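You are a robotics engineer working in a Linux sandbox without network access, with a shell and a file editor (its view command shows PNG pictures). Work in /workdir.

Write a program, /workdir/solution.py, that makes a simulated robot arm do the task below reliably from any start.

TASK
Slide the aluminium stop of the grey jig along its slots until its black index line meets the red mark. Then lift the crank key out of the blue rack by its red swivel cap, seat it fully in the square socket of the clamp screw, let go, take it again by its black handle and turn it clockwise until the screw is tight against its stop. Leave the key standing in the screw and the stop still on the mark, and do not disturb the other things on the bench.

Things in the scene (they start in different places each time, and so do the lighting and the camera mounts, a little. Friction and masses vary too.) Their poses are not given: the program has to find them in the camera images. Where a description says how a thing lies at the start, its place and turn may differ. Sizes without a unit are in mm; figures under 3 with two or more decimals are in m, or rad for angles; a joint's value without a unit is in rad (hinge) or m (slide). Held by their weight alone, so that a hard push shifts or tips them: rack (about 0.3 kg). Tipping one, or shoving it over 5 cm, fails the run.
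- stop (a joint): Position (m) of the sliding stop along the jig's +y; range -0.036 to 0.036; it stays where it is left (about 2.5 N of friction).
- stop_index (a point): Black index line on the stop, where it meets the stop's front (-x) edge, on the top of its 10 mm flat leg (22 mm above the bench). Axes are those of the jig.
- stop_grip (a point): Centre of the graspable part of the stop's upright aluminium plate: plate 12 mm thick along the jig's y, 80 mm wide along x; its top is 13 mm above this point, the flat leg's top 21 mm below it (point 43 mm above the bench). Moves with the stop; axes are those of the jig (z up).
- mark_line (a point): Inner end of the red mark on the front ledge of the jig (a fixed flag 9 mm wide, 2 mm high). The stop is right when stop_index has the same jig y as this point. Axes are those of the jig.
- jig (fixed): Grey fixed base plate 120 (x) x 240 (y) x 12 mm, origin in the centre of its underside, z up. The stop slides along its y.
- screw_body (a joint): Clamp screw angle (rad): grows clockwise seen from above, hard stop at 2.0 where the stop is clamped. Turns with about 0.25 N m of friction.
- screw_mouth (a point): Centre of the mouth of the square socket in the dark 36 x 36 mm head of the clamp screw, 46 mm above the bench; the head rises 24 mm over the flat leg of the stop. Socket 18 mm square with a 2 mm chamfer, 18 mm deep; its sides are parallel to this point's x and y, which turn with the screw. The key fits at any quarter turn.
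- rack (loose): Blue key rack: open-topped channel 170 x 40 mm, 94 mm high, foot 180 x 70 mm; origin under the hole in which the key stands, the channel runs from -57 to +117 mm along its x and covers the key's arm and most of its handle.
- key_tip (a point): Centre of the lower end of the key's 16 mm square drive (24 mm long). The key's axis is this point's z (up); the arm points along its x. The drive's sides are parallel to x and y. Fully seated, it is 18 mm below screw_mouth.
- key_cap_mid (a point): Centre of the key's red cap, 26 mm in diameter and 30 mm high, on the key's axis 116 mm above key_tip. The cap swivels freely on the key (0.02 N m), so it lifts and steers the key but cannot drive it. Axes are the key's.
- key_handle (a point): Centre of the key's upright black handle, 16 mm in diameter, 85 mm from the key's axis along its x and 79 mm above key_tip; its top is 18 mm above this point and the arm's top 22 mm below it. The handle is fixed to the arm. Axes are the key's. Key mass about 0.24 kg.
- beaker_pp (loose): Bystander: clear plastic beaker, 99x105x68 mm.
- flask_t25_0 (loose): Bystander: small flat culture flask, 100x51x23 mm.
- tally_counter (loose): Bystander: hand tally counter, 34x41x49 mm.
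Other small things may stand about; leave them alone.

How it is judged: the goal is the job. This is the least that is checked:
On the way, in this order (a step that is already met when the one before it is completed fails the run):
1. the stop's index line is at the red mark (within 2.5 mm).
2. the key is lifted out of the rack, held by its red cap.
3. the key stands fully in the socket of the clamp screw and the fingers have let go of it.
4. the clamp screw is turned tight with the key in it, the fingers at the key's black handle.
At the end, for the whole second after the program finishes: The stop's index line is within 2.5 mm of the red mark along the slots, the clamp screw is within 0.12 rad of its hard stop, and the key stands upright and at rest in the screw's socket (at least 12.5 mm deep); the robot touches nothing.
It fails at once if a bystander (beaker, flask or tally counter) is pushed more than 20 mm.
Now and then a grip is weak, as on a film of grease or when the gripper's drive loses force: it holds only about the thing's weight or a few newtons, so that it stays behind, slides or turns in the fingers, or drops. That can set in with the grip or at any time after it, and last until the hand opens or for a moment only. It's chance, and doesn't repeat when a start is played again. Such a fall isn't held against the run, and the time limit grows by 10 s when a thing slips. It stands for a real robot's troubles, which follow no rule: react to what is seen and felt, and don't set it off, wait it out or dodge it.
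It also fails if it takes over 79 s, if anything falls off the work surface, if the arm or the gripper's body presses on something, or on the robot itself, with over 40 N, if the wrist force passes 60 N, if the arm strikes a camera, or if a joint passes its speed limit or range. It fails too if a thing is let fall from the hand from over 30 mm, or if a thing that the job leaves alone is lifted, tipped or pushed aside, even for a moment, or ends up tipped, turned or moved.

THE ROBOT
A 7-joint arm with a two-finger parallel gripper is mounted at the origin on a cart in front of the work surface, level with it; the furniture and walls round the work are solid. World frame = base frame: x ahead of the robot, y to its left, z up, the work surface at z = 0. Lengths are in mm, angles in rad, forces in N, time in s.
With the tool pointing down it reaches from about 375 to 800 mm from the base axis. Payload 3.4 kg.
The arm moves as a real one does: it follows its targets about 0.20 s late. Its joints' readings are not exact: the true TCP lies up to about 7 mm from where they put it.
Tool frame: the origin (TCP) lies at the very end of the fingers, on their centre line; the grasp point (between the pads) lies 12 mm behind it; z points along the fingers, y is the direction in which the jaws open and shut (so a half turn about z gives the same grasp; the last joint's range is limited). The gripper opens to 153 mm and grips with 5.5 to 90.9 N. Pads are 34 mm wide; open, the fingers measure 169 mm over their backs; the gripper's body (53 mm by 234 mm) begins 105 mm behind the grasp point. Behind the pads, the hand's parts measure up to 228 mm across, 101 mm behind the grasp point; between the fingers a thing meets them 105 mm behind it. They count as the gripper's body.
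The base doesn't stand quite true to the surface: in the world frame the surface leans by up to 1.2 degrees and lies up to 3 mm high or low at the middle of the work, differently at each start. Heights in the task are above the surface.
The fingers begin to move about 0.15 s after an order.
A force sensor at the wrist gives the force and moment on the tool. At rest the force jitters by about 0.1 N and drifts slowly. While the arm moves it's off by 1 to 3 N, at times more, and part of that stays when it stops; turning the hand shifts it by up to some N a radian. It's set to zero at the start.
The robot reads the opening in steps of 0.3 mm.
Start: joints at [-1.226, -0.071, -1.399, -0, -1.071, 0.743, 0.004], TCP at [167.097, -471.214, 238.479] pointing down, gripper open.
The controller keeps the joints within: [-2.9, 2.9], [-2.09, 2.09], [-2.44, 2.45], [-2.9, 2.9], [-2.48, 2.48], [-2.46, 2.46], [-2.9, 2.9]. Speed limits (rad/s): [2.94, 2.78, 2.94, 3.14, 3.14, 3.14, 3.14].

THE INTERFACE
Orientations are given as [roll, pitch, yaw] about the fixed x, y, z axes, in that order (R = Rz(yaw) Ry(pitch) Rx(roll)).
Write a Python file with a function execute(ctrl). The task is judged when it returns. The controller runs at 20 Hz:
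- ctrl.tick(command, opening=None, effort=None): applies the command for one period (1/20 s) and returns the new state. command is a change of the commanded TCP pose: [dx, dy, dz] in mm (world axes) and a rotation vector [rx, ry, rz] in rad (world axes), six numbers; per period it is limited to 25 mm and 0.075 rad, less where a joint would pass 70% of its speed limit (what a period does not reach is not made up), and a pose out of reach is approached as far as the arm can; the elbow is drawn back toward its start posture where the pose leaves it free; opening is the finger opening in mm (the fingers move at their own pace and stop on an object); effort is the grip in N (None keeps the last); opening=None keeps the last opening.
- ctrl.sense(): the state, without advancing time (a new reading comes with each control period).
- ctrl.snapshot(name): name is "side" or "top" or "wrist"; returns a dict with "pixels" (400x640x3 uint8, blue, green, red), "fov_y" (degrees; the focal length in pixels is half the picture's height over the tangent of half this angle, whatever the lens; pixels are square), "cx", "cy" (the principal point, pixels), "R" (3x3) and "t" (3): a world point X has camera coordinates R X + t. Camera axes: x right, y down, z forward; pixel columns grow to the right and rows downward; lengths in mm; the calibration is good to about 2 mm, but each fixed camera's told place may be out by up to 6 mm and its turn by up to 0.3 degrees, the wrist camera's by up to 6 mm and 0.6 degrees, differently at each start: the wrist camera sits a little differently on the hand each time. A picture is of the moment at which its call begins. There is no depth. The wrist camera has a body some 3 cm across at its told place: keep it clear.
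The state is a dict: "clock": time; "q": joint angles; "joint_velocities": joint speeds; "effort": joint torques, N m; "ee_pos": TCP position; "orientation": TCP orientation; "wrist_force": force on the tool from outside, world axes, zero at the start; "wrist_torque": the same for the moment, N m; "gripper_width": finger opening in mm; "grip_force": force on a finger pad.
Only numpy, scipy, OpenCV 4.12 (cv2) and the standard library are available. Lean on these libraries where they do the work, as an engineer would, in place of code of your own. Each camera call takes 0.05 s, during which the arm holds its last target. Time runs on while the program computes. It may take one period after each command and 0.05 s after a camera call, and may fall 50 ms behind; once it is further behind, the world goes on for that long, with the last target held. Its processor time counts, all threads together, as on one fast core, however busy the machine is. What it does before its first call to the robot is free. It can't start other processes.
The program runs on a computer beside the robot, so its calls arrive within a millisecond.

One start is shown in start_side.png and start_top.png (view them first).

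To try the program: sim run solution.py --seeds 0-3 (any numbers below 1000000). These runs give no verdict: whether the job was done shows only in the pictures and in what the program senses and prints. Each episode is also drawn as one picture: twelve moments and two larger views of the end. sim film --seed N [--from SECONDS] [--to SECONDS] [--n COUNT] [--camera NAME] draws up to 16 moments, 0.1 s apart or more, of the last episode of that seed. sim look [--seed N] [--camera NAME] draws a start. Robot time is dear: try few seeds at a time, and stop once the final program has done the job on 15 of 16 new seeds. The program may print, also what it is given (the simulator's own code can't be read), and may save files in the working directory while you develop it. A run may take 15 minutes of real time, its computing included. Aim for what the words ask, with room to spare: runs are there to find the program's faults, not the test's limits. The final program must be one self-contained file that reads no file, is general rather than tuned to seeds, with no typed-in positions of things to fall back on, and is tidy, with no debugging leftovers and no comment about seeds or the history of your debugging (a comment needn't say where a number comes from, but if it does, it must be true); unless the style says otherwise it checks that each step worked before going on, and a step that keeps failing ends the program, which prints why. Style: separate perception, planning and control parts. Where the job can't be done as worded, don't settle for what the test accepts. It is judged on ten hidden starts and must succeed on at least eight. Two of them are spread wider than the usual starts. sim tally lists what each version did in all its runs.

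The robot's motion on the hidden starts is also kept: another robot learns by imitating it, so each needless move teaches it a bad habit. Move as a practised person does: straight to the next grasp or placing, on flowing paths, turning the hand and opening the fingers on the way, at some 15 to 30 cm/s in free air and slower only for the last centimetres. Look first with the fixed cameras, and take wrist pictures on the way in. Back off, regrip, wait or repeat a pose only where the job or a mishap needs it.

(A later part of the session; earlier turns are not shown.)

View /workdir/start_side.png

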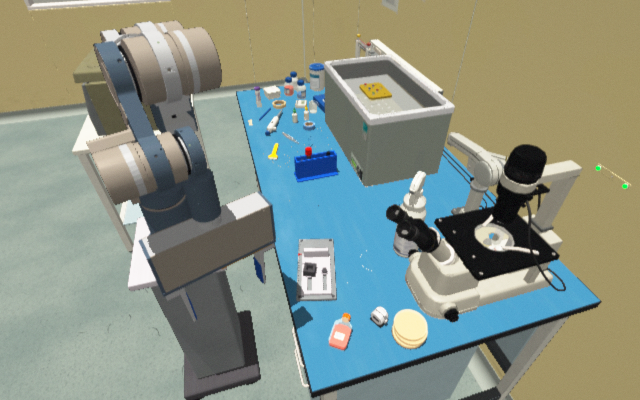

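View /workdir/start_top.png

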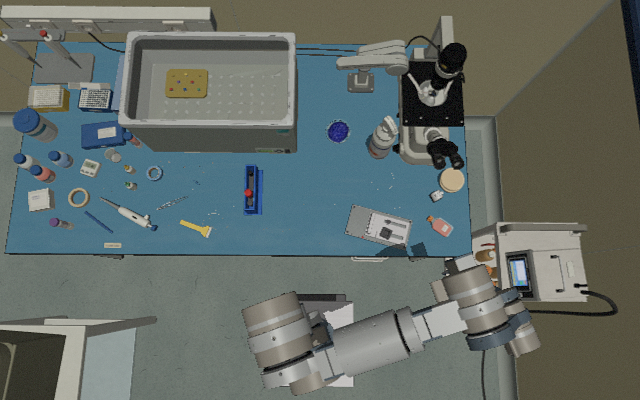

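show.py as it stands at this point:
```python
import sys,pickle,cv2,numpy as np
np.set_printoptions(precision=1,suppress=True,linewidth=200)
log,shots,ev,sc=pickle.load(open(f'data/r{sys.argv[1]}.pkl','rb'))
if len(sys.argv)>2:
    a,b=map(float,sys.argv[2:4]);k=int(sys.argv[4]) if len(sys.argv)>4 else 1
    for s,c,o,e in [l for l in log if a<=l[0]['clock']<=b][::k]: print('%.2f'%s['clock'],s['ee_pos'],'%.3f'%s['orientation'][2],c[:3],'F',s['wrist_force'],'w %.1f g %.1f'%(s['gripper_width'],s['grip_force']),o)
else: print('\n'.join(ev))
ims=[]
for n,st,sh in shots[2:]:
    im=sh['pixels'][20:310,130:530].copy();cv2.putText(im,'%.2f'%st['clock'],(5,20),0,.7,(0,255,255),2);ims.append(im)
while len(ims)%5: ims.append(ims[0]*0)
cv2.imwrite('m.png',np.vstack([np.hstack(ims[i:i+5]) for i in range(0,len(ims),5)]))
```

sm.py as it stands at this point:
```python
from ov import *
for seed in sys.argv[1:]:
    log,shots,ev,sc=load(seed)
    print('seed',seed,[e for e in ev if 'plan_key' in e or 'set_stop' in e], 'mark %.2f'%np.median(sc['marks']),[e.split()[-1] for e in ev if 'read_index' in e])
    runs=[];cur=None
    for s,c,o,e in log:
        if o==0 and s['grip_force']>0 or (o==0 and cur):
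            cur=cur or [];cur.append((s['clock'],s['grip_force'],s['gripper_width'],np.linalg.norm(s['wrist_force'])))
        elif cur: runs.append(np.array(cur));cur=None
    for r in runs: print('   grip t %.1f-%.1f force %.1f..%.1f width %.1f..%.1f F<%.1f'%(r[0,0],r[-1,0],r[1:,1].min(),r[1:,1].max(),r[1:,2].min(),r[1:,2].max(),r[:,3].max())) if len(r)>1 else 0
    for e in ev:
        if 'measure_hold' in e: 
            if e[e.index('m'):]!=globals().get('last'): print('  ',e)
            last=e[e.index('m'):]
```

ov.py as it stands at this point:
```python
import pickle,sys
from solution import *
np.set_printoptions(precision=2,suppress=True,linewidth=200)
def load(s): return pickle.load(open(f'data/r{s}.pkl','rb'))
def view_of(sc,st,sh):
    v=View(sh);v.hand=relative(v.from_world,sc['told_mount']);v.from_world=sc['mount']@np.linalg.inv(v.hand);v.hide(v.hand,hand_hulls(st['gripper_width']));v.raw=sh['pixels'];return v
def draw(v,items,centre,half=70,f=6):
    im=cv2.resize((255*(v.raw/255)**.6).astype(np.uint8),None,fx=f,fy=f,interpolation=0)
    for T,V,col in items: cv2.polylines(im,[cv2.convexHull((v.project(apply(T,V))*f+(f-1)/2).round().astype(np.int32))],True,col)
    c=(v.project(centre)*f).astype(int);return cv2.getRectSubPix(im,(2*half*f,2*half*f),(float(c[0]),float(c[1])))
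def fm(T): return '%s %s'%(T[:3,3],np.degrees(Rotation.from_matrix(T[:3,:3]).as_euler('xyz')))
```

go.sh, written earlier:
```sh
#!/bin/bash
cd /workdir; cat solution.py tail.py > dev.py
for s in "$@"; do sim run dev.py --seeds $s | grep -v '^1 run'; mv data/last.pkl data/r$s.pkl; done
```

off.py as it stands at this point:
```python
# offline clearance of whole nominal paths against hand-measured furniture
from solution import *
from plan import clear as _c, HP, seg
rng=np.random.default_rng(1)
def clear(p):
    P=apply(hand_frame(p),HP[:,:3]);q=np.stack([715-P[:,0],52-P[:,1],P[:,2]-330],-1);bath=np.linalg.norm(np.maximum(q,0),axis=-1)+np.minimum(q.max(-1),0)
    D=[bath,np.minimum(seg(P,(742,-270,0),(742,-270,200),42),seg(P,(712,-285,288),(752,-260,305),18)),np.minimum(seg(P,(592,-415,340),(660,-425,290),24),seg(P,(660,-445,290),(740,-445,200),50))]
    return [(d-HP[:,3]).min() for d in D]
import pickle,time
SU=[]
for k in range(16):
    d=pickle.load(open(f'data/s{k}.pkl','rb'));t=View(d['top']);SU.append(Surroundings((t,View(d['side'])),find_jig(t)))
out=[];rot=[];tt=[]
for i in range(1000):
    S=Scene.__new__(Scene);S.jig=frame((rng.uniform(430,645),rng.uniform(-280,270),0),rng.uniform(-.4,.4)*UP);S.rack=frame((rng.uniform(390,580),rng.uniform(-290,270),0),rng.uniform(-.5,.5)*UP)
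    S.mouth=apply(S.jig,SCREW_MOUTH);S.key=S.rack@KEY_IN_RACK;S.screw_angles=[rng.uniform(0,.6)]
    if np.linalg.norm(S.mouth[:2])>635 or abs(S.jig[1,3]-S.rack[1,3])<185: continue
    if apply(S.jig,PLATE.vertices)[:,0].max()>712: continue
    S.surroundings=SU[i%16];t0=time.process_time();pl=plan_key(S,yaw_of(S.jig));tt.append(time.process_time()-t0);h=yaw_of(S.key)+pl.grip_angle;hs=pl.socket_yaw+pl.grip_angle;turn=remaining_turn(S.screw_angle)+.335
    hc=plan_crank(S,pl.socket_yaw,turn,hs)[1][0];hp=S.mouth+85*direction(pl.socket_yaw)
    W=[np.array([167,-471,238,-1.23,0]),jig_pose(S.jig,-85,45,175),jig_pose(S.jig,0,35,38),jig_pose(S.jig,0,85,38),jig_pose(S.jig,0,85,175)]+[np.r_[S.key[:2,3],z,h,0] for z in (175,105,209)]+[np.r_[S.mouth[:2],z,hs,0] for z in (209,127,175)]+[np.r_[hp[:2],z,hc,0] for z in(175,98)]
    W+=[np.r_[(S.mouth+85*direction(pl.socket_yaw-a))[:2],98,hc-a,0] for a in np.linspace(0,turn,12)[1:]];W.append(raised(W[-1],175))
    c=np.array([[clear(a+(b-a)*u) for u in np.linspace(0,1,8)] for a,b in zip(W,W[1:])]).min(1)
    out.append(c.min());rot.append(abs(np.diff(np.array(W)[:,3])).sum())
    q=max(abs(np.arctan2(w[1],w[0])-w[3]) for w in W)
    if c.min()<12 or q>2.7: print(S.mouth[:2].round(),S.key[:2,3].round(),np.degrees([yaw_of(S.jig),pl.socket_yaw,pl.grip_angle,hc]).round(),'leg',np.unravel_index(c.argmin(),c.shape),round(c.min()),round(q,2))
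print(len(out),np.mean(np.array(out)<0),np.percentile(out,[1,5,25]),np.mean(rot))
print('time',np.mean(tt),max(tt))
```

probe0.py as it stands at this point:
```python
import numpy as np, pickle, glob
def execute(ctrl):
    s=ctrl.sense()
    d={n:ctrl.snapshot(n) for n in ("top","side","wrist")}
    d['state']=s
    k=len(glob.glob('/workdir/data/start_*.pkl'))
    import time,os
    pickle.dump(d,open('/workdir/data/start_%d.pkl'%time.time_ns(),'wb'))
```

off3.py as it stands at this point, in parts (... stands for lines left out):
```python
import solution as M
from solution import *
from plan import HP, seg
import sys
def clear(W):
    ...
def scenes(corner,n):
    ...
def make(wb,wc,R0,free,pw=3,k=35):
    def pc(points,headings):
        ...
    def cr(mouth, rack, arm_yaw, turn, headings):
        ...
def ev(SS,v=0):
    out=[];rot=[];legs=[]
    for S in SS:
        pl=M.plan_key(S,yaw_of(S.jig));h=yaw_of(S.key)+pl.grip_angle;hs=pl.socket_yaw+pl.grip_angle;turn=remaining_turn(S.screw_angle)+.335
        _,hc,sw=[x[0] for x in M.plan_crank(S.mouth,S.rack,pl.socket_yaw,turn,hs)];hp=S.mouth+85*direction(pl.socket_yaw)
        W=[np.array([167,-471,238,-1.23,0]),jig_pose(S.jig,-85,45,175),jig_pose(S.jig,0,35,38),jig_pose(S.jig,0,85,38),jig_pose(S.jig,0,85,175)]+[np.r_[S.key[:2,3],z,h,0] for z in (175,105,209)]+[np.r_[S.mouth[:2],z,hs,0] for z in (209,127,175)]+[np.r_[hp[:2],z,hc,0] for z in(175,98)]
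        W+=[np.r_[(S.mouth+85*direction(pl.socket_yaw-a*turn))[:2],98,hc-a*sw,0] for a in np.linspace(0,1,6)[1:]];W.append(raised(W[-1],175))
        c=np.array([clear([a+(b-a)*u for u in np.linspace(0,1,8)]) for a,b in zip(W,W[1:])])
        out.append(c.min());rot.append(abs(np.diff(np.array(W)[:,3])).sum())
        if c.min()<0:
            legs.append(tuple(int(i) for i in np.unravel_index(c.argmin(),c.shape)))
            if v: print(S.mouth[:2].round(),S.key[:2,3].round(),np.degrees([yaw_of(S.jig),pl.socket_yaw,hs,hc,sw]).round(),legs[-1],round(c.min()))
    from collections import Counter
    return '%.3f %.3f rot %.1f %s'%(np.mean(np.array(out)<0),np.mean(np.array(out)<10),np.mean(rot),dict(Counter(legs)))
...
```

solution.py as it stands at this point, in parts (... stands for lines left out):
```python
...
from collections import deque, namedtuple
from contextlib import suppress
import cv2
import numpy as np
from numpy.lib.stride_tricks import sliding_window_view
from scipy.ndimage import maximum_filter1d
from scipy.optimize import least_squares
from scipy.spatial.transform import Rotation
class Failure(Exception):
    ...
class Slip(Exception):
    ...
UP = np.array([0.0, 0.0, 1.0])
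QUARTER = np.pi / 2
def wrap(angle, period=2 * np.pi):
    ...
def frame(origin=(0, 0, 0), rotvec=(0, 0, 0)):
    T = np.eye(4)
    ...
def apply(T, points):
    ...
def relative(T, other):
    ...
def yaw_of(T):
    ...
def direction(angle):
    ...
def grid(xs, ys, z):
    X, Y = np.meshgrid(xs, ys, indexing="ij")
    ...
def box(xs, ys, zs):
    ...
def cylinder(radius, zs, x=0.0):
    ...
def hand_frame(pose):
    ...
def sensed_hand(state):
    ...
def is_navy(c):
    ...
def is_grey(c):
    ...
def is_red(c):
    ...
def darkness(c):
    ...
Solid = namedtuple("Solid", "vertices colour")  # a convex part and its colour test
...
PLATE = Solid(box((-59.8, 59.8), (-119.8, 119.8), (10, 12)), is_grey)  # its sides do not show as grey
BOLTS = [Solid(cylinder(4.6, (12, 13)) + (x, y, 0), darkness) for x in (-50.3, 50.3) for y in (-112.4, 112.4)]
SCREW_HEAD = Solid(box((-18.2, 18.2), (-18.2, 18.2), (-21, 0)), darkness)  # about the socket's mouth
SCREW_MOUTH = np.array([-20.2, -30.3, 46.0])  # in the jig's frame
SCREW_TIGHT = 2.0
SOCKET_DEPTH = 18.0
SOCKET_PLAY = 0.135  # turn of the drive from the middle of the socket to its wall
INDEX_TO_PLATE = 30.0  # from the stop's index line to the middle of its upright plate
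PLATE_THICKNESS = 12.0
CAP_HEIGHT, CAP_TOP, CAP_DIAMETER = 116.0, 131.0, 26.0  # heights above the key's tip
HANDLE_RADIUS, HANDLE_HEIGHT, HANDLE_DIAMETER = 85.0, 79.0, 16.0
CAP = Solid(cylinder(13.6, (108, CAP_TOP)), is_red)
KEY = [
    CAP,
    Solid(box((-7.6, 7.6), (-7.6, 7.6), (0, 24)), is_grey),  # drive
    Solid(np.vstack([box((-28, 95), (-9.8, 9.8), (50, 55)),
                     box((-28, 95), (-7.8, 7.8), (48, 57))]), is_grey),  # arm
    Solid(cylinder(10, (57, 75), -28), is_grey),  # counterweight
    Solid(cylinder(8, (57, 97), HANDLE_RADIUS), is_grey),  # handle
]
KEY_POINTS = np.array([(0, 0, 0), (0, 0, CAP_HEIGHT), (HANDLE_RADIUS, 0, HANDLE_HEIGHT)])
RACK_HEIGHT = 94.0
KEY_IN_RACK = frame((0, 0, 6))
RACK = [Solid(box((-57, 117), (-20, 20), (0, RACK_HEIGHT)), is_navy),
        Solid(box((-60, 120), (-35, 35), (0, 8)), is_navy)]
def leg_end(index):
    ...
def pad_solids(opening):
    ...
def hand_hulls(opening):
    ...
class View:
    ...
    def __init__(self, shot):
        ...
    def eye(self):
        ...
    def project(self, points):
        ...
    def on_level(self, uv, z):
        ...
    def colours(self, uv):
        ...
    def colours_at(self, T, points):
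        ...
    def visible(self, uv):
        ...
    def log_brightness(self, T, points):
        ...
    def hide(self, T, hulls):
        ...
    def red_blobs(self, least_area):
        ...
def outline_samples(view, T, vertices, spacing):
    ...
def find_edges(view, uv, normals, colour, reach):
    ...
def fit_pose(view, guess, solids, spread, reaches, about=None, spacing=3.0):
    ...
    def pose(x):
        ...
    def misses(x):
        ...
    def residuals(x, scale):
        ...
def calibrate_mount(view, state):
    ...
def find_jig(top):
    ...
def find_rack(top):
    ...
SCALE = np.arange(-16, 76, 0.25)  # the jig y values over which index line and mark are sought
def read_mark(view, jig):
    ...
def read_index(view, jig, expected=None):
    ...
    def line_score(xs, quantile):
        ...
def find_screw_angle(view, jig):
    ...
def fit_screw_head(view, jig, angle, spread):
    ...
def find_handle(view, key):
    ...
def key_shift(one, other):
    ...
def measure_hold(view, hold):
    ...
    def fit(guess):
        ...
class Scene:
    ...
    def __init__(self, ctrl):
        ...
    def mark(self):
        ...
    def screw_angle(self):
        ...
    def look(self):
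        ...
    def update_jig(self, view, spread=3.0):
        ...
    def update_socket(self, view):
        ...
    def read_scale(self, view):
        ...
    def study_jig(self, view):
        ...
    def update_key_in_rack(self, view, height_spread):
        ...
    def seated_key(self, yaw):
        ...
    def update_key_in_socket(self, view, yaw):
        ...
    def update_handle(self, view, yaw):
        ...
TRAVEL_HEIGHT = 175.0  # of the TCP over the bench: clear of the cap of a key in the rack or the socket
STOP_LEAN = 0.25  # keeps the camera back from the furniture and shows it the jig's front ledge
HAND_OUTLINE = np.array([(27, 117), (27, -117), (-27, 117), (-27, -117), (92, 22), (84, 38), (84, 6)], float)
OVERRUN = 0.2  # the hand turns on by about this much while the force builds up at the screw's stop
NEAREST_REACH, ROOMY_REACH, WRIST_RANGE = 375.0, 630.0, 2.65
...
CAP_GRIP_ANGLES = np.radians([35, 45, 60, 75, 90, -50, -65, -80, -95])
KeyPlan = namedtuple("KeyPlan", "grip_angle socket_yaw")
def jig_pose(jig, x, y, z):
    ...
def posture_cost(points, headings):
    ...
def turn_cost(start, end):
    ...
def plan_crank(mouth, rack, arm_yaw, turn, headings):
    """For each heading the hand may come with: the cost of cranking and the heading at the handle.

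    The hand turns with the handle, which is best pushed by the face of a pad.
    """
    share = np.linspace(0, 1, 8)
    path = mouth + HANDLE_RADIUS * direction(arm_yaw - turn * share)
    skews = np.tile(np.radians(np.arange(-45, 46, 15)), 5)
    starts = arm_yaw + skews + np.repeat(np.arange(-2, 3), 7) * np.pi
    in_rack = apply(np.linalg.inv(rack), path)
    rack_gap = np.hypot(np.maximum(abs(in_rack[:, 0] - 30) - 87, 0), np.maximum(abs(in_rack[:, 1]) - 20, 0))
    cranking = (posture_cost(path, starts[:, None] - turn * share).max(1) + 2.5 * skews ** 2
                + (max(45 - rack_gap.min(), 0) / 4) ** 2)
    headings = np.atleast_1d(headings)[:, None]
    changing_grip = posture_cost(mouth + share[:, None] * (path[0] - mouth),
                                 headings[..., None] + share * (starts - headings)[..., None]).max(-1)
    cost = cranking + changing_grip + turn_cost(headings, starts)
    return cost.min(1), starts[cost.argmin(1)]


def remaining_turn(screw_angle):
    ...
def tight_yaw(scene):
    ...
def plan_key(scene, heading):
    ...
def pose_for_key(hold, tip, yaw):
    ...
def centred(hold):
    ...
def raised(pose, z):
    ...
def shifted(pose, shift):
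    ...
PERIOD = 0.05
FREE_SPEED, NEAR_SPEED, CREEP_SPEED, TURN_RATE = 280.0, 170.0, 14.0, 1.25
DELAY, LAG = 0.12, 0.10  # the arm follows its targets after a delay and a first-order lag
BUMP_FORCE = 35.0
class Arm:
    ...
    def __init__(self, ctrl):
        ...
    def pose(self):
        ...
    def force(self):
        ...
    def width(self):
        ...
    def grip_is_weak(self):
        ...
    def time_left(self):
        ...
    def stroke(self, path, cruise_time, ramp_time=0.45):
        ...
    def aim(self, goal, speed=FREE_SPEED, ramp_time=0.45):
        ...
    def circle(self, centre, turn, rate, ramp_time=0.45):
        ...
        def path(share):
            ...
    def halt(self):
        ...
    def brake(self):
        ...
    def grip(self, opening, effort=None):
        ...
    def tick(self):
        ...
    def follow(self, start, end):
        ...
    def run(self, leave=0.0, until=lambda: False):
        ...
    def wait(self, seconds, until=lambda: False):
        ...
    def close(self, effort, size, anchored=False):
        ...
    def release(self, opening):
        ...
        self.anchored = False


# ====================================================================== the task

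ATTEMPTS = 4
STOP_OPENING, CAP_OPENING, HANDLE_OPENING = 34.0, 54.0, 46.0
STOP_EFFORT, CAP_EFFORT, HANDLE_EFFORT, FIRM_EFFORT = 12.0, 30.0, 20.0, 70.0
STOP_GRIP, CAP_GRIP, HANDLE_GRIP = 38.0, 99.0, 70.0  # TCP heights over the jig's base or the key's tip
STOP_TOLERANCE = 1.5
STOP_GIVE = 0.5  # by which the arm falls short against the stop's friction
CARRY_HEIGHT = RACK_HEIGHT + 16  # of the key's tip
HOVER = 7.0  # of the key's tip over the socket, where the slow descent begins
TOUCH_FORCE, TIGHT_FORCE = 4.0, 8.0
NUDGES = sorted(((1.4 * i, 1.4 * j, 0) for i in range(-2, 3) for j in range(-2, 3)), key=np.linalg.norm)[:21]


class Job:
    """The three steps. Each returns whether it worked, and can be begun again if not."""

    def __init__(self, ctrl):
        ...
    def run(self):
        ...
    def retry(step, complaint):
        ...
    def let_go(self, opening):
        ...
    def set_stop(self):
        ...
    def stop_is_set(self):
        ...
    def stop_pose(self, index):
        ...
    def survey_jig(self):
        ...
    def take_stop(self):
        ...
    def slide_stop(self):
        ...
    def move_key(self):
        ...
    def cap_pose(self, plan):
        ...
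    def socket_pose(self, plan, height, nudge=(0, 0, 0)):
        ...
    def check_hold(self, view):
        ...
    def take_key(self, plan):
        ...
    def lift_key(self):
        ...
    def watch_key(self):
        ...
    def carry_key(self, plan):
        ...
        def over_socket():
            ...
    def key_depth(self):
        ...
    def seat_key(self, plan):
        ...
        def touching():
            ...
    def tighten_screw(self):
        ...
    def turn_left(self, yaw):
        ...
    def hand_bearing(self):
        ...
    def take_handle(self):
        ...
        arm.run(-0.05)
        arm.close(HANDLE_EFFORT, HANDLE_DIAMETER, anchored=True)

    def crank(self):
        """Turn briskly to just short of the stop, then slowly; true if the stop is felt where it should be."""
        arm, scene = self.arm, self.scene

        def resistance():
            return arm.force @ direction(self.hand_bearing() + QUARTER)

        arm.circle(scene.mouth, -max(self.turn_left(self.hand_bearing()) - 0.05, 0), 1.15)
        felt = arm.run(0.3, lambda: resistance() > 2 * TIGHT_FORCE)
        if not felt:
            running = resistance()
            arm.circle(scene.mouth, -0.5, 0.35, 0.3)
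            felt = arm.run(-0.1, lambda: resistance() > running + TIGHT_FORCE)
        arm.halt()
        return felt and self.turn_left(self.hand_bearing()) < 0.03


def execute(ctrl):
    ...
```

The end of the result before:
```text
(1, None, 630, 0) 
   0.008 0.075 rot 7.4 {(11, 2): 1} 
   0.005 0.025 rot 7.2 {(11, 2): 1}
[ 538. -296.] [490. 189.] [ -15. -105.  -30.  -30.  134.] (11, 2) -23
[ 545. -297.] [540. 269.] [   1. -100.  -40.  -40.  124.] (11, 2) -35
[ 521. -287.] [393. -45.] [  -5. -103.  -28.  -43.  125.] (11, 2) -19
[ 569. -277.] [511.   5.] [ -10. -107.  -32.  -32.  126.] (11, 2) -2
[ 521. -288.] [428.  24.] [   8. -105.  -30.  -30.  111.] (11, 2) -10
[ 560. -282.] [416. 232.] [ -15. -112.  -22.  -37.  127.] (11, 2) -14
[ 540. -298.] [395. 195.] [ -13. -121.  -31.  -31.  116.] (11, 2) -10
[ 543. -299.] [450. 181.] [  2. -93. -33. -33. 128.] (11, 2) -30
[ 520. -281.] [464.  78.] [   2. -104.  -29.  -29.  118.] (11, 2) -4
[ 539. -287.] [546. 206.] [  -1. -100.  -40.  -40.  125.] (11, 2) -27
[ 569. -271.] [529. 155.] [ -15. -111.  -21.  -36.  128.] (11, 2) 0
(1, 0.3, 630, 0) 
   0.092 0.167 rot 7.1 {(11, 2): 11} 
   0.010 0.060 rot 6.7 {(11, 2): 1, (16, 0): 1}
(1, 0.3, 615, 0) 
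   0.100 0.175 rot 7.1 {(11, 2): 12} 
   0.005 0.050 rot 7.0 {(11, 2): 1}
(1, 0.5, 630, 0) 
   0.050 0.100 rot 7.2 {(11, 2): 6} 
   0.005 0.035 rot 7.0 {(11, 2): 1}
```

```bash
cd /workdir && export OMP_NUM_THREADS=1 OPENBLAS_NUM_THREADS=1; python - <<'E'
s=open('solution.py').read()
a='''    skews = np.tile(np.radians(np.arange(-45, 46, 15)), 5)
    starts = arm_yaw + skews + np.repeat(np.arange(-2, 3), 7) * np.pi
'''
assert a in s
s=s.replace(a,'''    starts = np.radians(np.arange(-130, 181, 10))
    skews = wrap(starts - arm_yaw, np.pi)
''').replace("+ 2.5 * skews ** 2","+ 3 * skews ** 2").replace("= 12.0, 30.0, 20.0, 70.0","= 12.0, 30.0, 25.0, 70.0")
open('solution.py','w').write(s)
for f in ('off.py','off2.py'):
    s=open(f).read()
    a=s.index("import pickle,time");b=s.index("out=[];rot")
    s=s[:a]+"import time\n"+s[b:]
    s=s.replace("S.surroundings=SU[i%16];","").replace("plan_crank(S,","plan_crank(S.mouth,S.rack,")
    open(f,'w').write(s)
E
python off.py | tail -12; python off2.py | tail -12; ./go.sh 7 8 2>&1
```

```text
[611.  56.] [ 421. -277.] [   9. -114.   90.   30.] leg (np.int64(8), np.int64(0)) 10 1.72
[616.  45.] [ 402. -261.] [  4. -91.  90.  20.] leg (np.int64(8), np.int64(0)) 7 2.08
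[ 562. -235.] [569. 251.] [ -8. -99.  35. -10.] leg (np.int64(11), np.int64(2)) 9 2.16
[609. 166.] [489. -90.] [  7. -94.  75.  20.] leg (np.int64(8), np.int64(0)) 11 2.18
[458. 134.] [ 521. -282.] [15. -5. 35. 10.] leg (np.int64(5), np.int64(2)) 7 1.96
[591. -79.] [ 510. -259.] [ 16. 196. -65. 140.] leg (np.int64(22), np.int64(0)) 9 2.64
[ 576. -255.] [504. 267.] [ -6. -96.  90. -10.] leg (np.int64(10), np.int64(2)) -10 2.16
[559. -20.] [ 420. -185.] [  1. 179. -50. 140.] leg (np.int64(22), np.int64(0)) 8 2.48
356 0.0028089887640449437 [ 8.40879873 22.09920181 43.63247893] 6.95958904706133
time 0.0037341132050561572 0.0045064870000000035
[ 571. -263.] [566.  58.] [ -16. -110.   90.  -10.] leg (np.int64(11), np.int64(2)) 11 2.1
[ 538. -296.] [490. 189.] [ -15. -105.   90.  -10.] leg (np.int64(11), np.int64(2)) 5 2.08
[ 560. -230.] [525. 133.] [ -4. -99.  90. -10.] leg (np.int64(11), np.int64(2)) 12 2.11
[ 569. -277.] [511.   5.] [ -10. -107.   90.  -10.] leg (np.int64(11), np.int64(2)) 2 2.0
[ 557. -265.] [393.  47.] [ -10. -100.   90.  -10.] leg (np.int64(11), np.int64(2)) 11 2.14
[ 566. -243.] [487. 124.] [  -3. -101.   90.  -10.] leg (np.int64(11), np.int64(2)) 7 2.03
[ 582. -250.] [550. 241.] [  -8. -113.   60.  -10.] leg (np.int64(11), np.int64(2)) 9 1.9
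[ 548. -294.] [447. -39.] [ -16. -108.   90.  -10.] leg (np.int64(11), np.int64(2)) 8 2.09
[ 523. -302.] [419. 214.] [   2. -113.   90.  -20.] leg (np.int64(11), np.int64(2)) -3 1.75
178 0.0056179775280898875 [ 4.18774232 12.01605631 28.52483811] 7.422049825363164
time 0.0039432587528089764 0.004750986999999984
seed 7: ran (21.59 s, 0.09 s of it while the program computed)
  peaks (forces smoothed over 0.04 s; joint_speed as a share of its limit): {'wrist_N': 15.3, 'joint_speed': 0.43}
  printed:
    13.69 touch depth 17.9
    Done: the stop is on the mark and the screw is tight.
    index-mark 0.04  screw0 0.37 screw 2.002 (n=33) handle left 0.13
seed 7 drawn, picture: /workdir/pics/film_37_7.png
seed 8: ran (21.52 s, 0.07 s of it while the program computed)
  peaks (forces smoothed over 0.04 s; joint_speed as a share of its limit): {'wrist_N': 12.04, 'joint_speed': 0.47}
  printed:
    13.82 touch depth 17.8
    Done: the stop is on the mark and the screw is tight.
    index-mark -0.25  screw0 0.36 screw 1.990 (n=34) handle left 0.20
seed 8 drawn, picture: /workdir/pics/film_38_8.png
```

View /workdir/pics/film_37_7.png

```bash
cd /workdir && python show.py 7; python sm.py 7 8; sim --help 2>&1 | head -40
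```

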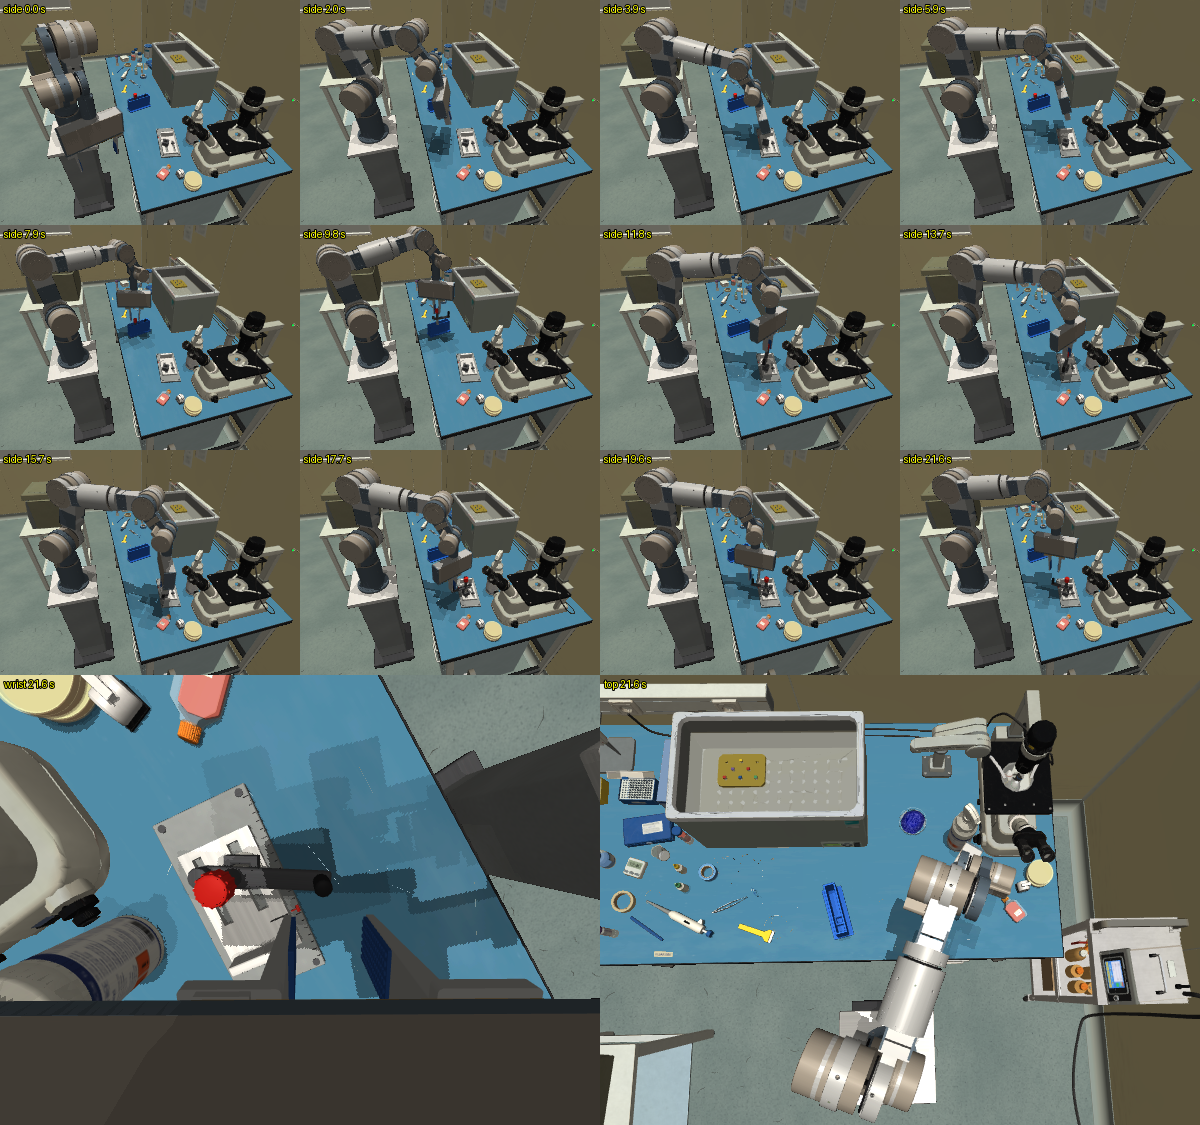

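```text
0.19 fit_pose -> [ 588.7 -238.5   -0.7] [ 0.   0.1 -9.6] [120]
0.19 fit_pose -> [462.6 160.1  -0.1] [-0.1 -0.  14.6] [17 78]
0.19 fit_pose -> [ 168.7 -470.   238.9] [ -0.3   0.3 -70. ] [85 99]
1.69 fit_pose -> [ 579.4 -238.8   -7.4] [ 1.3  0.9 -9.5] [157]
1.69 read_mark -> 38.30
1.69 read_index -> 8.96
1.69 fit_pose -> [ 554.6 -266.2   38.2] [  0.9   1.3 -30.7] [79]
2.04 fit_pose -> [ 578.8 -239.8   -7.7] [ 0.9  0.9 -9.6] [162  36   6   6   4   6]
2.04 read_mark -> 38.16
2.04 read_index -> 8.51
2.04 fit_pose -> [ 554.1 -267.1   38.1] [  0.5   1.2 -31.1] [75]
2.04 survey_jig -> None
2.54 fit_pose -> [ 578.4 -241.    -7.9] [ 0.9  0.7 -9.6] [162  41   5   7   5   7]
2.54 read_mark -> 38.29
2.54 read_index -> 8.40
2.54 fit_pose -> [ 553.8 -268.3   37.9] [  0.6   0.9 -31. ] [82]
3.04 fit_pose -> [ 578.6 -241.2   -7.1] [ 1.   0.4 -9.6] [182  39   6   8   6   8]
3.04 read_mark -> 38.45
3.04 read_index -> None
3.04 fit_pose -> [ 553.8 -268.7   38.5] [  0.8   0.8 -30.8] [82]
3.89 take_stop -> None
4.79 slide_stop -> None
5.64 fit_pose -> [ 578.2 -241.7   -6.3] [ 1.1  0.5 -9.5] [125  24   4   0   9   8]
5.64 read_mark -> None
5.64 read_index -> 38.34
5.64 set_stop -> True
5.64 plan_key -> 1.05 -2.11
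7.19 fit_pose -> [455.3 154.7   0.4] [ 1.9 -0.2 14.5] [57 69]
7.19 fit_pose -> [455.2 157.3   6.2] [ 1.9 -0.2 14.5] [48]
7.59 fit_pose -> [455.8 153.3  -0.2] [ 0.4 -0.1 14.6] [54 42]
7.59 fit_pose -> [456.  153.9   5.5] [ 0.4 -0.1 14.6] [53]
8.44 take_key -> None
9.24 fit_pose -> [458.  152.6  80.4] [-0.2 -0.1 14.4] [50 16 92 13 29]
9.24 measure_hold -> [ -0.9   0.2 -99.7] [ -0.2   0.2 -60.3]
9.24 lift_key -> None
9.69 fit_pose -> [457.3 139.8 107.1] [-0.   0.3 10.2] [49 17 93 14 27]
9.69 measure_hold -> [ -0.6   0.4 -99.7] [ -0.    0.2 -60.2]
11.69 fit_pose -> [ 550.4 -263.1  100.3] [  -0.2    0.1 -118.2] [50  0 75  0 30]
11.69 measure_hold -> [ -0.6   0.4 -99.7] [ -0.    0.2 -60.2]
11.69 fit_pose -> [ 578.5 -240.    -6.5] [ 1.3  0.5 -9.6] [126  26   6   6   7   6]
11.69 fit_pose -> [ 554.  -267.5   39. ] [  1.    1.  -31.2] [54]
11.99 fit_pose -> [ 551.1 -267.2   66.7] [  -0.4    0.1 -120.4] [50  0 65  0 27]
11.99 measure_hold -> [ -0.6   0.4 -99.7] [ -0.    0.2 -60.2]
11.99 fit_pose -> [ 578.6 -240.    -6.2] [ 1.4  0.5 -9.6] [116  24   6   0   7   6]
11.99 fit_pose -> [ 554.  -267.5   39.2] [  1.1   1.  -30.8] [50]
12.09 carry_key -> None
13.69 fit_pose -> [ 551.9 -266.5   20.7] [  -0.9    0.1 -120.5] [47  0 47  0 25]
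13.69 measure_hold -> [ -0.6   0.4 -99.7] [ -0.    0.2 -60.2]
13.69 touch depth 17.9
13.69 seat_key -> None
14.34 fit_pose -> [ 551.8 -266.6   20.6] [  -1.6    3.2 -120.7] [63  5 48  0 28]
14.34 move_key -> True
16.44 take_handle -> None
19.19 crank -> True
20.24 find_handle -> 0.31
20.24 tighten_screw -> True
20.29 fit_pose -> [ 554.9 -268.5   39.2] [  -1.     1.  -124.3] [33]
seed 7 ['5.64 set_stop -> True', '5.64 plan_key -> 1.05 -2.11'] mark 38.29 ['8.96', '8.51', '8.40', 'None', '38.34']
   grip t 3.9-4.8 force 12.0..12.1 width 12.1..12.1 F<14.0
   grip t 8.4-13.6 force 30.0..30.0 width 25.3..25.3 F<7.4
   grip t 16.4-19.2 force 24.8..25.1 width 15.6..15.8 F<15.4
   9.24 measure_hold -> [ -0.9   0.2 -99.7] [ -0.2   0.2 -60.3]
   9.69 measure_hold -> [ -0.6   0.4 -99.7] [ -0.    0.2 -60.2]
seed 8 ['6.53 set_stop -> True', '6.53 plan_key -> 1.31 -1.76'] mark 36.23 ['5.60', '5.61', '5.34', 'None', '35.99']
   grip t 4.8-5.7 force 12.0..12.0 width 12.1..12.1 F<12.0
   grip t 9.2-13.8 force 30.0..30.0 width 25.3..25.3 F<6.8
   grip t 16.5-19.1 force 25.0..25.1 width 15.3..15.6 F<10.1
   9.97 measure_hold -> [  -3.1    0.8 -100.6] [ -1.6   0.8 -75. ]
   10.43 measure_hold -> [  -3.     0.8 -100.6] [ -1.5   0.8 -75. ]
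usage: sim [-h] {run,look,film,tally} ...

positional arguments:
  {run,look,film,tally}

options:
  -h, --help            show this help message and exit
```

```bash
cd /workdir && cat > cr.py <<'E'
from ov import *
for seed in sys.argv[1:]:
    log,shots,ev,sc=load(seed);t0=float([e for e in ev if 'take_handle' in e][-1].split()[0]);m=sc['mouth'];print(ev[-4:],'tight',wrap(yaw_of(sc['jig'])-2-.135,QUARTER))
    for s,c,o,e in [l for l in log if l[0]['clock']>t0-.1][::2][:36]:
        d=np.array(s['ee_pos'])-m;b=np.arctan2(d[1],d[0]);F=np.array(s['wrist_force']);h=yaw_of(sensed_hand(s))
        print('%.2f bearing %.3f r %.1f skew %.2f tang %.1f rad %.1f z %.1f Mz %.2f w %.1f'%(s['clock'],b,np.hypot(*d[:2]),wrap(h-b,np.pi),F@direction(b+QUARTER),F@direction(b),F[2],s['wrist_torque'][2],s['gripper_width']))
E
python cr.py 7 8
```

```text
['19.19 crank -> True', '20.24 find_handle -> 0.31', '20.24 tighten_screw -> True', '20.29 fit_pose -> [ 554.9 -268.5   39.2] [  -1.     1.  -124.3] [33]'] tight -0.7320601575661723
16.34 bearing -2.104 r 89.0 skew -1.21 tang -0.2 rad 0.2 z -0.1 Mz -0.00 w 32.3
16.44 bearing -2.106 r 88.8 skew -1.21 tang -0.0 rad -5.8 z -0.2 Mz -0.02 w 15.6
16.54 bearing -2.105 r 88.8 skew -1.21 tang -0.2 rad -1.6 z 3.1 Mz -0.03 w 15.6
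16.64 bearing -2.106 r 88.9 skew -1.21 tang -0.2 rad -0.7 z 4.8 Mz -0.03 w 15.6
16.74 bearing -2.120 r 89.3 skew -1.22 tang 0.4 rad 0.3 z 6.0 Mz 0.01 w 15.8
16.84 bearing -2.163 r 89.3 skew -1.22 tang -0.1 rad -1.4 z 4.8 Mz 0.02 w 15.8
16.94 bearing -2.240 r 89.2 skew -1.23 tang 0.4 rad -4.1 z 3.1 Mz 0.01 w 15.8
17.04 bearing -2.333 r 88.9 skew -1.23 tang 2.5 rad -3.6 z 3.0 Mz 0.09 w 15.6
17.14 bearing -2.441 r 88.6 skew -1.23 tang 2.8 rad -3.7 z 3.0 Mz 0.08 w 15.6
17.24 bearing -2.554 r 88.4 skew -1.23 tang 3.5 rad -3.3 z 3.0 Mz 0.08 w 15.6
17.34 bearing -2.668 r 88.3 skew -1.23 tang 3.3 rad -2.8 z 3.4 Mz 0.08 w 15.6
17.44 bearing -2.782 r 88.2 skew -1.23 tang 3.3 rad -1.6 z 2.6 Mz 0.11 w 15.6
17.54 bearing -2.897 r 88.1 skew -1.23 tang 1.7 rad -1.5 z 3.0 Mz 0.10 w 15.6
17.64 bearing -3.011 r 88.0 skew -1.23 tang 3.3 rad -1.8 z 3.5 Mz 0.09 w 15.6
17.74 bearing -3.126 r 87.9 skew -1.23 tang 2.4 rad -1.1 z 4.0 Mz 0.08 w 15.6
17.84 bearing 3.042 r 87.9 skew -1.23 tang 2.8 rad -0.1 z 3.1 Mz 0.07 w 15.6
17.94 bearing 2.927 r 87.8 skew -1.23 tang 1.9 rad -1.4 z 5.2 Mz 0.08 w 15.6
18.04 bearing 2.812 r 87.8 skew -1.23 tang 3.3 rad -1.4 z 6.2 Mz 0.05 w 15.6
18.14 bearing 2.699 r 87.7 skew -1.23 tang 2.9 rad 1.4 z 4.7 Mz 0.03 w 15.6
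18.24 bearing 2.598 r 87.7 skew -1.22 tang 2.7 rad -3.2 z 4.9 Mz -0.01 w 15.6
18.34 bearing 2.517 r 87.7 skew -1.22 tang 3.5 rad -1.1 z 5.0 Mz -0.04 w 15.6
18.44 bearing 2.459 r 87.7 skew -1.22 tang 3.6 rad -2.1 z 5.0 Mz -0.03 w 15.6
18.54 bearing 2.415 r 87.7 skew -1.22 tang 3.2 rad -1.9 z 5.3 Mz -0.01 w 15.6
18.64 bearing 2.378 r 87.7 skew -1.22 tang 2.7 rad -2.4 z 4.2 Mz 0.01 w 15.6
18.74 bearing 2.343 r 87.7 skew -1.23 tang 5.0 rad -2.7 z 3.7 Mz 0.05 w 15.6
18.84 bearing 2.316 r 87.8 skew -1.23 tang 5.7 rad -3.0 z 6.3 Mz 0.07 w 15.6
18.94 bearing 2.289 r 87.8 skew -1.24 tang 9.4 rad -2.6 z 6.5 Mz 0.08 w 15.6
19.04 bearing 2.262 r 87.9 skew -1.25 tang 11.0 rad -3.2 z 6.4 Mz 0.04 w 15.6
19.14 bearing 2.236 r 88.0 skew -1.26 tang 12.6 rad -4.1 z 6.9 Mz 0.04 w 15.6
19.24 bearing 2.225 r 87.9 skew -1.26 tang 11.9 rad -0.8 z 9.5 Mz 0.02 w 15.6
19.34 bearing 2.241 r 87.8 skew -1.26 tang 6.8 rad 0.1 z 9.1 Mz 0.06 w 15.6
19.44 bearing 2.247 r 87.7 skew -1.26 tang 0.4 rad -0.4 z -0.1 Mz -0.00 w 29.1
19.54 bearing 2.252 r 88.3 skew -1.26 tang 0.3 rad -0.0 z -0.5 Mz 0.01 w 43.5
19.64 bearing 2.253 r 88.8 skew -1.26 tang 0.6 rad -0.0 z -0.9 Mz 0.00 w 45.8
19.74 bearing 2.259 r 90.1 skew -1.26 tang -0.4 rad -0.5 z -1.7 Mz 0.00 w 46.1
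19.84 bearing 2.257 r 89.9 skew -1.26 tang -0.5 rad 1.2 z -1.7 Mz 0.01 w 46.1
['19.12 crank -> True', '20.18 find_handle -> 0.33', '20.18 tighten_screw -> True', '20.23 fit_pose -> [616.5  66.6  39.8] [  -0.9   -0.3 -104.3] [34]'] tight -0.3940430895011575
16.43 bearing -1.744 r 85.0 skew -1.05 tang 0.5 rad -0.6 z -0.2 Mz 0.01 w 21.9
16.52 bearing -1.745 r 85.2 skew -1.05 tang 0.8 rad -0.1 z 1.4 Mz -0.02 w 15.3
16.62 bearing -1.746 r 85.4 skew -1.05 tang 1.0 rad 0.2 z 2.4 Mz 0.01 w 15.3
16.73 bearing -1.751 r 85.4 skew -1.05 tang 1.0 rad 0.4 z 4.7 Mz 0.04 w 15.3
16.82 bearing -1.779 r 85.7 skew -1.06 tang 1.1 rad -0.7 z 3.8 Mz 0.09 w 15.6
16.93 bearing -1.841 r 86.0 skew -1.06 tang 0.5 rad 0.2 z 6.2 Mz 0.13 w 15.6
17.02 bearing -1.930 r 86.1 skew -1.06 tang 1.4 rad 1.5 z 6.5 Mz 0.24 w 15.3
17.12 bearing -2.030 r 85.8 skew -1.06 tang 1.1 rad -0.2 z 4.9 Mz 0.27 w 15.3
17.23 bearing -2.140 r 85.7 skew -1.06 tang 1.1 rad 1.5 z 6.0 Mz 0.25 w 15.3
17.32 bearing -2.251 r 85.6 skew -1.06 tang 1.1 rad 0.8 z 5.3 Mz 0.26 w 15.3
17.43 bearing -2.363 r 85.6 skew -1.06 tang 1.9 rad 0.2 z 5.8 Mz 0.26 w 15.3
17.52 bearing -2.474 r 85.5 skew -1.06 tang 1.8 rad 1.5 z 4.3 Mz 0.30 w 15.3
17.62 bearing -2.586 r 85.4 skew -1.06 tang -0.3 rad 1.4 z 4.9 Mz 0.30 w 15.3
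17.73 bearing -2.697 r 85.3 skew -1.06 tang -1.1 rad 0.8 z 4.4 Mz 0.30 w 15.3
17.82 bearing -2.809 r 85.3 skew -1.06 tang -1.0 rad 0.2 z 3.4 Mz 0.33 w 15.3
17.93 bearing -2.921 r 85.2 skew -1.06 tang 0.2 rad 2.5 z 5.0 Mz 0.33 w 15.3
18.02 bearing -3.033 r 85.1 skew -1.06 tang -0.5 rad 2.1 z 5.7 Mz 0.36 w 15.3
18.12 bearing 3.138 r 85.1 skew -1.06 tang -0.9 rad 0.7 z 3.9 Mz 0.37 w 15.3
18.23 bearing 3.027 r 85.0 skew -1.06 tang 0.3 rad 0.8 z 4.1 Mz 0.36 w 15.3
18.32 bearing 2.928 r 84.9 skew -1.05 tang -0.4 rad 1.2 z 3.8 Mz 0.32 w 15.3
18.43 bearing 2.848 r 84.9 skew -1.05 tang 0.1 rad 1.2 z 4.6 Mz 0.31 w 15.3
18.52 bearing 2.790 r 84.9 skew -1.05 tang -0.3 rad 2.0 z 4.2 Mz 0.32 w 15.3
18.62 bearing 2.746 r 84.9 skew -1.05 tang -0.9 rad 0.9 z 3.7 Mz 0.34 w 15.3
18.73 bearing 2.711 r 84.9 skew -1.06 tang 0.3 rad 0.6 z 3.6 Mz 0.25 w 15.3
18.82 bearing 2.678 r 85.0 skew -1.06 tang 2.3 rad -0.9 z 2.8 Mz 0.23 w 15.3
18.93 bearing 2.654 r 85.2 skew -1.07 tang 4.8 rad -0.1 z 2.9 Mz 0.21 w 15.3
19.02 bearing 2.631 r 85.3 skew -1.08 tang 7.9 rad -0.6 z 4.1 Mz 0.17 w 15.3
19.12 bearing 2.609 r 85.5 skew -1.09 tang 8.8 rad -0.2 z 5.0 Mz 0.13 w 15.3
19.23 bearing 2.614 r 85.5 skew -1.09 tang 6.1 rad 0.5 z 5.3 Mz 0.08 w 15.3
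19.32 bearing 2.626 r 85.3 skew -1.09 tang -0.4 rad -0.6 z 0.1 Mz -0.01 w 20.2
19.43 bearing 2.632 r 85.5 skew -1.09 tang -0.3 rad 0.6 z 0.4 Mz -0.01 w 38.9
19.52 bearing 2.634 r 85.7 skew -1.09 tang -0.6 rad 0.1 z -0.2 Mz -0.01 w 45.2
19.62 bearing 2.640 r 86.5 skew -1.09 tang -0.6 rad 1.5 z -0.9 Mz 0.00 w 45.8
19.73 bearing 2.645 r 87.1 skew -1.10 tang -1.2 rad 1.1 z -0.9 Mz 0.01 w 46.1
19.82 bearing 2.636 r 86.1 skew -1.09 tang 0.4 rad 1.3 z 0.1 Mz -0.01 w 46.1
19.93 bearing 2.615 r 84.1 skew -1.07 tang -1.1 rad -0.2 z 1.0 Mz 0.00 w 46.1
```

```bash
cd /workdir && python - <<'E'
s=open('solution.py').read()
def rep(a,b):
    global s
    assert s.count(a)==1,a
    s=s.replace(a,b)
rep('''        def resistance():
            return arm.force @ direction(self.hand_bearing() + QUARTER)
''','''        def resistance():
            """The moment against the turn, about the screw's axis, in N m."""
            return np.cross(arm.pose[:3] - scene.mouth, arm.force)[2] / 1000 + arm.state["wrist_torque"][2]
''')
rep("resistance() > 2 * TIGHT_FORCE","resistance() > 2 * TIGHT_MOMENT")
rep("running + TIGHT_FORCE","running + TIGHT_MOMENT")
rep("TOUCH_FORCE, TIGHT_FORCE = 4.0, 8.0","TOUCH_FORCE = 4.0\nTIGHT_MOMENT = 0.6  # N m over the screw's running friction")
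open('solution.py','w').write(s)
E
cat > inj1.py <<'E'

def inject(rec,job,note):
    # first cap grip and first handle grip hold nothing, while the readings look normal
    tick=rec.tick;S={'n':0,'closed':False,'fake':None}
    def t(cmd,o=None,e=None):
        if o==0 and not S['closed']: S['n']+=1
        S['closed']=o==0
        size={2:26.,4:16.}.get(S['n']) if o==0 else None
        st=tick(cmd,size+1.2 if size else o,e)
        if size and st['gripper_width']<size+2.5:
            st=dict(st);st['grip_force']=e
        return st
    rec.tick=t
E
cat > goi.sh <<'E'
#!/bin/bash
cd /workdir; cat solution.py $1 tail.py > dev.py; sim run dev.py --seeds $2 | grep -v '^1 run'; mv data/last.pkl data/r$2.pkl
E
chmod +x goi.sh; ./goi.sh inj1.py 11; python show.py 11 | grep -v 'read_'
```

```text
seed 11: ran (34.07 s, 0.37 s of it while the program computed)
  peaks (forces smoothed over 0.04 s; joint_speed as a share of its limit): {'wrist_N': 24.92, 'joint_speed': 0.29}
  printed:
    Stopped: the key keeps slipping from the fingers
seed 11 drawn, picture: /workdir/pics/film_39_11.png
0.19 fit_pose -> [591.8  99.9  -0.2] [  0.    0.  -16.2] [117]
0.19 fit_pose -> [ 402.4 -112.7   -0.2] [ -0.   -0.  -16.8] [16 79]
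0.19 fit_pose -> [ 163.6 -466.9  235. ] [ -0.6   0.3 -70.4] [ 86 103]
2.69 fit_pose -> [599.5 100.   -6.5] [  0.5   1.4 -15.9] [162]
2.69 fit_pose -> [571.2  77.   39.8] [ -0.2   1.5 -43.3] [61]
3.04 fit_pose -> [600.1  99.6  -5.6] [ -0.1   1.2 -16.1] [164  14   3   5   3   4]
3.04 fit_pose -> [571.3  75.9  40.9] [ -0.7   1.  -44.1] [53]
3.09 fit_pose -> [600.2  99.5  -5.6] [ -0.8   1.3 -16.2] [164  12   3   5   4   4]
3.09 fit_pose -> [571.3  75.9  41.4] [ -1.3   0.8 -44. ] [53]
3.39 fit_pose -> [600.2  98.1  -7. ] [ -0.8   0.4 -16.3] [166  35   6   6   6   6]
3.39 fit_pose -> [572.4  75.3  39.5] [ -0.9  -0.1 -44.5] [70]
3.39 survey_jig -> None
3.99 fit_pose -> [600.7  97.4  -8.5] [ -0.7   0.1 -16.4] [158  36   4   7   3   7]
3.99 fit_pose -> [572.9  74.5  37.9] [ -0.7  -0.2 -44.4] [74]
4.49 fit_pose -> [600.5  97.   -8.3] [ -0.6  -0.2 -16.3] [162  46   5   8   5   8]
4.49 fit_pose -> [572.4  74.   37.9] [ -0.4  -0.5 -44.8] [91]
5.34 take_stop -> None
6.29 slide_stop -> None
7.14 fit_pose -> [599.8  97.5  -3.5] [ -0.5  -0.3 -16.3] [127  22   4   0   8   8]
7.14 set_stop -> True
7.14 plan_key -> -1.40 3.94
8.69 fit_pose -> [ 409.  -116.8    1.6] [ -0.3  -0.6 -17.7] [24 69]
8.69 fit_pose -> [ 409.8 -115.7    7.4] [ -0.3  -0.6 -17.7] [30]
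9.09 fit_pose -> [ 409.  -113.4   -7. ] [ -0.   -0.2 -17.1] [50 40]
9.09 fit_pose -> [ 409.1 -113.7   -1.4] [  0.   -0.2 -17.1] [50]
9.99 take_key -> None
10.79 fit_pose -> [ 411.4 -117.    73.6] [ -1.4  -0.7 -18. ] [1 8 3 0 0]
10.79 fit_pose -> [ 410.9 -122.5   47.2] [ -2.6  -0.9 -16.9] [ 6  3 57  9  0]
10.79 fit_pose -> [ 410.7 -123.9   56.3] [ -2.1  -1.  -17. ] [ 3  3 60  3  0]
10.79 fit_pose -> [ 409.7 -114.7   64.9] [  0.6   0.1 -18.4] [2 7 3 0 1]
10.84 fit_pose -> [ 410.4 -118.4   80.4] [ -0.8  -0.3 -18.6] [1 7 1 0 0]
10.84 fit_pose -> [ 409.9 -120.1   88.7] [ -1.8  -0.5 -17.4] [0 8 1 0 0]
10.84 fit_pose -> [ 410.9 -120.9   45.9] [ -1.2  -0.7 -16.8] [ 4  2 57  8  0]
10.84 measure_hold -> None
14.14 fit_pose -> [571.7  74.5  24.6] [   0.     0.  -134.4] [0 0 0 0 0]
14.59 fit_pose -> [571.7  74.5  24.6] [   0.     0.  -134.4] [0 0 0 0 0]
14.59 move_key -> False
14.59 plan_key -> -1.40 3.94
14.89 fit_pose -> [ 408.5 -113.    -6.7] [ -0.   0. -17.] [48 41]
14.89 fit_pose -> [ 408.2 -111.7   -6.5] [ -0.   0. -17.] [48]
15.39 fit_pose -> [ 408.5 -113.    -7.9] [ -0.    0.1 -16.9] [51 41]
15.39 fit_pose -> [ 408.1 -111.6   -7.4] [ -0.    0.1 -16.9] [50]
16.24 take_key -> None
17.04 fit_pose -> [ 410.1 -112.7   76. ] [  0.3   0.1 -16.9] [53 17 93  7 28]
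17.04 fit_pose -> [ 409.7 -105.7   53.2] [  1.3   0.  -16.8] [11  3 52  0  2]
17.04 fit_pose -> [ 410.2 -112.7   74.7] [  0.   -0.1 -16.9] [52 16 92  7 17]
17.04 fit_pose -> [ 410.3 -112.7   75.5] [  0.2   0.  -16.9] [53 16 93  7 27]
17.10 fit_pose -> [ 410.1 -112.7   76.3] [  0.3   0.2 -16.9] [52 17 94  6 27]
17.10 fit_pose -> [ 409.9 -112.8   76.7] [  0.3   0.3 -16.9] [52 17 94  9 27]
17.10 fit_pose -> [ 410.  -112.7   76.4] [  0.3   0.2 -16.9] [52 17 95  7 27]
17.10 measure_hold -> [  0.8  -0.6 -94.1] [ 0.3  0.5 80.1]
20.15 fit_pose -> [571.7  74.5  24.6] [   0.     0.  -134.4] [0 0 0 0 0]
20.60 fit_pose -> [571.7  74.5  24.6] [   0.     0.  -134.4] [0 0 0 0 0]
20.60 move_key -> False
20.60 plan_key -> -1.40 3.94
20.90 fit_pose -> [ 406.7 -112.6   -6.6] [ -0.    0.1 -17. ] [50 40]
20.90 fit_pose -> [ 406.6 -111.5   -6.2] [ -0.    0.1 -17. ] [48]
21.40 fit_pose -> [ 406.5 -112.5   -7.9] [ -0.1   0.1 -16.9] [50 41]
21.40 fit_pose -> [ 406.5 -111.5   -6.9] [ -0.1   0.1 -16.9] [51]
22.25 take_key -> None
23.05 fit_pose -> [ 409.  -112.8   75.7] [  0.2  -0.  -17. ] [53 17 94  7 28]
23.05 fit_pose -> [ 407.4 -107.6   55. ] [ -0.4  -0.3 -16.8] [17 14 52  1  1]
23.05 fit_pose -> [ 408.9 -112.8   74.6] [ -0.   -0.1 -16.9] [52 16 92  7 17]
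23.05 fit_pose -> [ 409.1 -112.8   75.3] [  0.2  -0.1 -17. ] [53 16 94  6 29]
23.11 fit_pose -> [ 408.8 -112.8   76.1] [  0.3   0.1 -16.9] [52 17 93  5 28]
23.11 fit_pose -> [ 408.7 -112.9   76.6] [  0.3   0.2 -16.9] [52 17 94  6 28]
23.11 fit_pose -> [ 408.7 -112.8   76.1] [  0.3   0.1 -16.9] [52 17 94  5 27]
23.11 measure_hold -> [  0.7  -0.5 -94.5] [ 0.3  0.4 80. ]
26.21 fit_pose -> [571.7  74.5  24.6] [   0.     0.  -134.4] [0 0 0 0 0]
26.66 fit_pose -> [571.7  74.5  24.6] [   0.     0.  -134.4] [0 0 0 0 0]
26.66 move_key -> False
26.66 plan_key -> -1.40 3.94
26.96 fit_pose -> [ 405.3 -112.2   -6.9] [ -0.1   0.1 -17. ] [49 40]
26.96 fit_pose -> [ 405.4 -111.3   -6.7] [ -0.1   0.1 -17. ] [48]
27.46 fit_pose -> [ 405.3 -112.1   -8. ] [ -0.1   0.1 -17. ] [49 41]
27.46 fit_pose -> [ 405.2 -111.4   -7. ] [ -0.1   0.1 -17. ] [51]
28.31 take_key -> None
29.11 fit_pose -> [ 407.7 -112.5   75.7] [  0.2   0.  -16.9] [53 17 93  8 28]
29.11 fit_pose -> [ 406.7 -107.4   54.9] [ -0.2  -0.4 -16.8] [15 12 51  1  1]
29.11 fit_pose -> [ 407.9 -112.4   75. ] [  0.2  -0.1 -16.9] [52 16 93  7 29]
29.11 fit_pose -> [ 407.8 -112.5   75.3] [  0.2  -0.1 -16.9] [53 16 92  6 29]
29.16 fit_pose -> [ 407.5 -112.6   76. ] [  0.3   0.1 -16.9] [52 17 92  5 28]
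29.16 fit_pose -> [ 407.3 -112.5   76.4] [  0.3   0.2 -16.8] [52 17 95  6 28]
29.16 fit_pose -> [ 407.4 -112.5   76. ] [  0.3   0.1 -16.9] [52 17 92  6 28]
29.16 measure_hold -> [  0.7  -0.5 -94.4] [ 0.3  0.4 80.1]
32.26 fit_pose -> [571.7  74.5  24.6] [   0.     0.  -134.4] [0 0 0 0 0]
32.71 fit_pose -> [571.7  74.5  24.6] [   0.     0.  -134.4] [0 0 0 0 0]
32.71 move_key -> False
```

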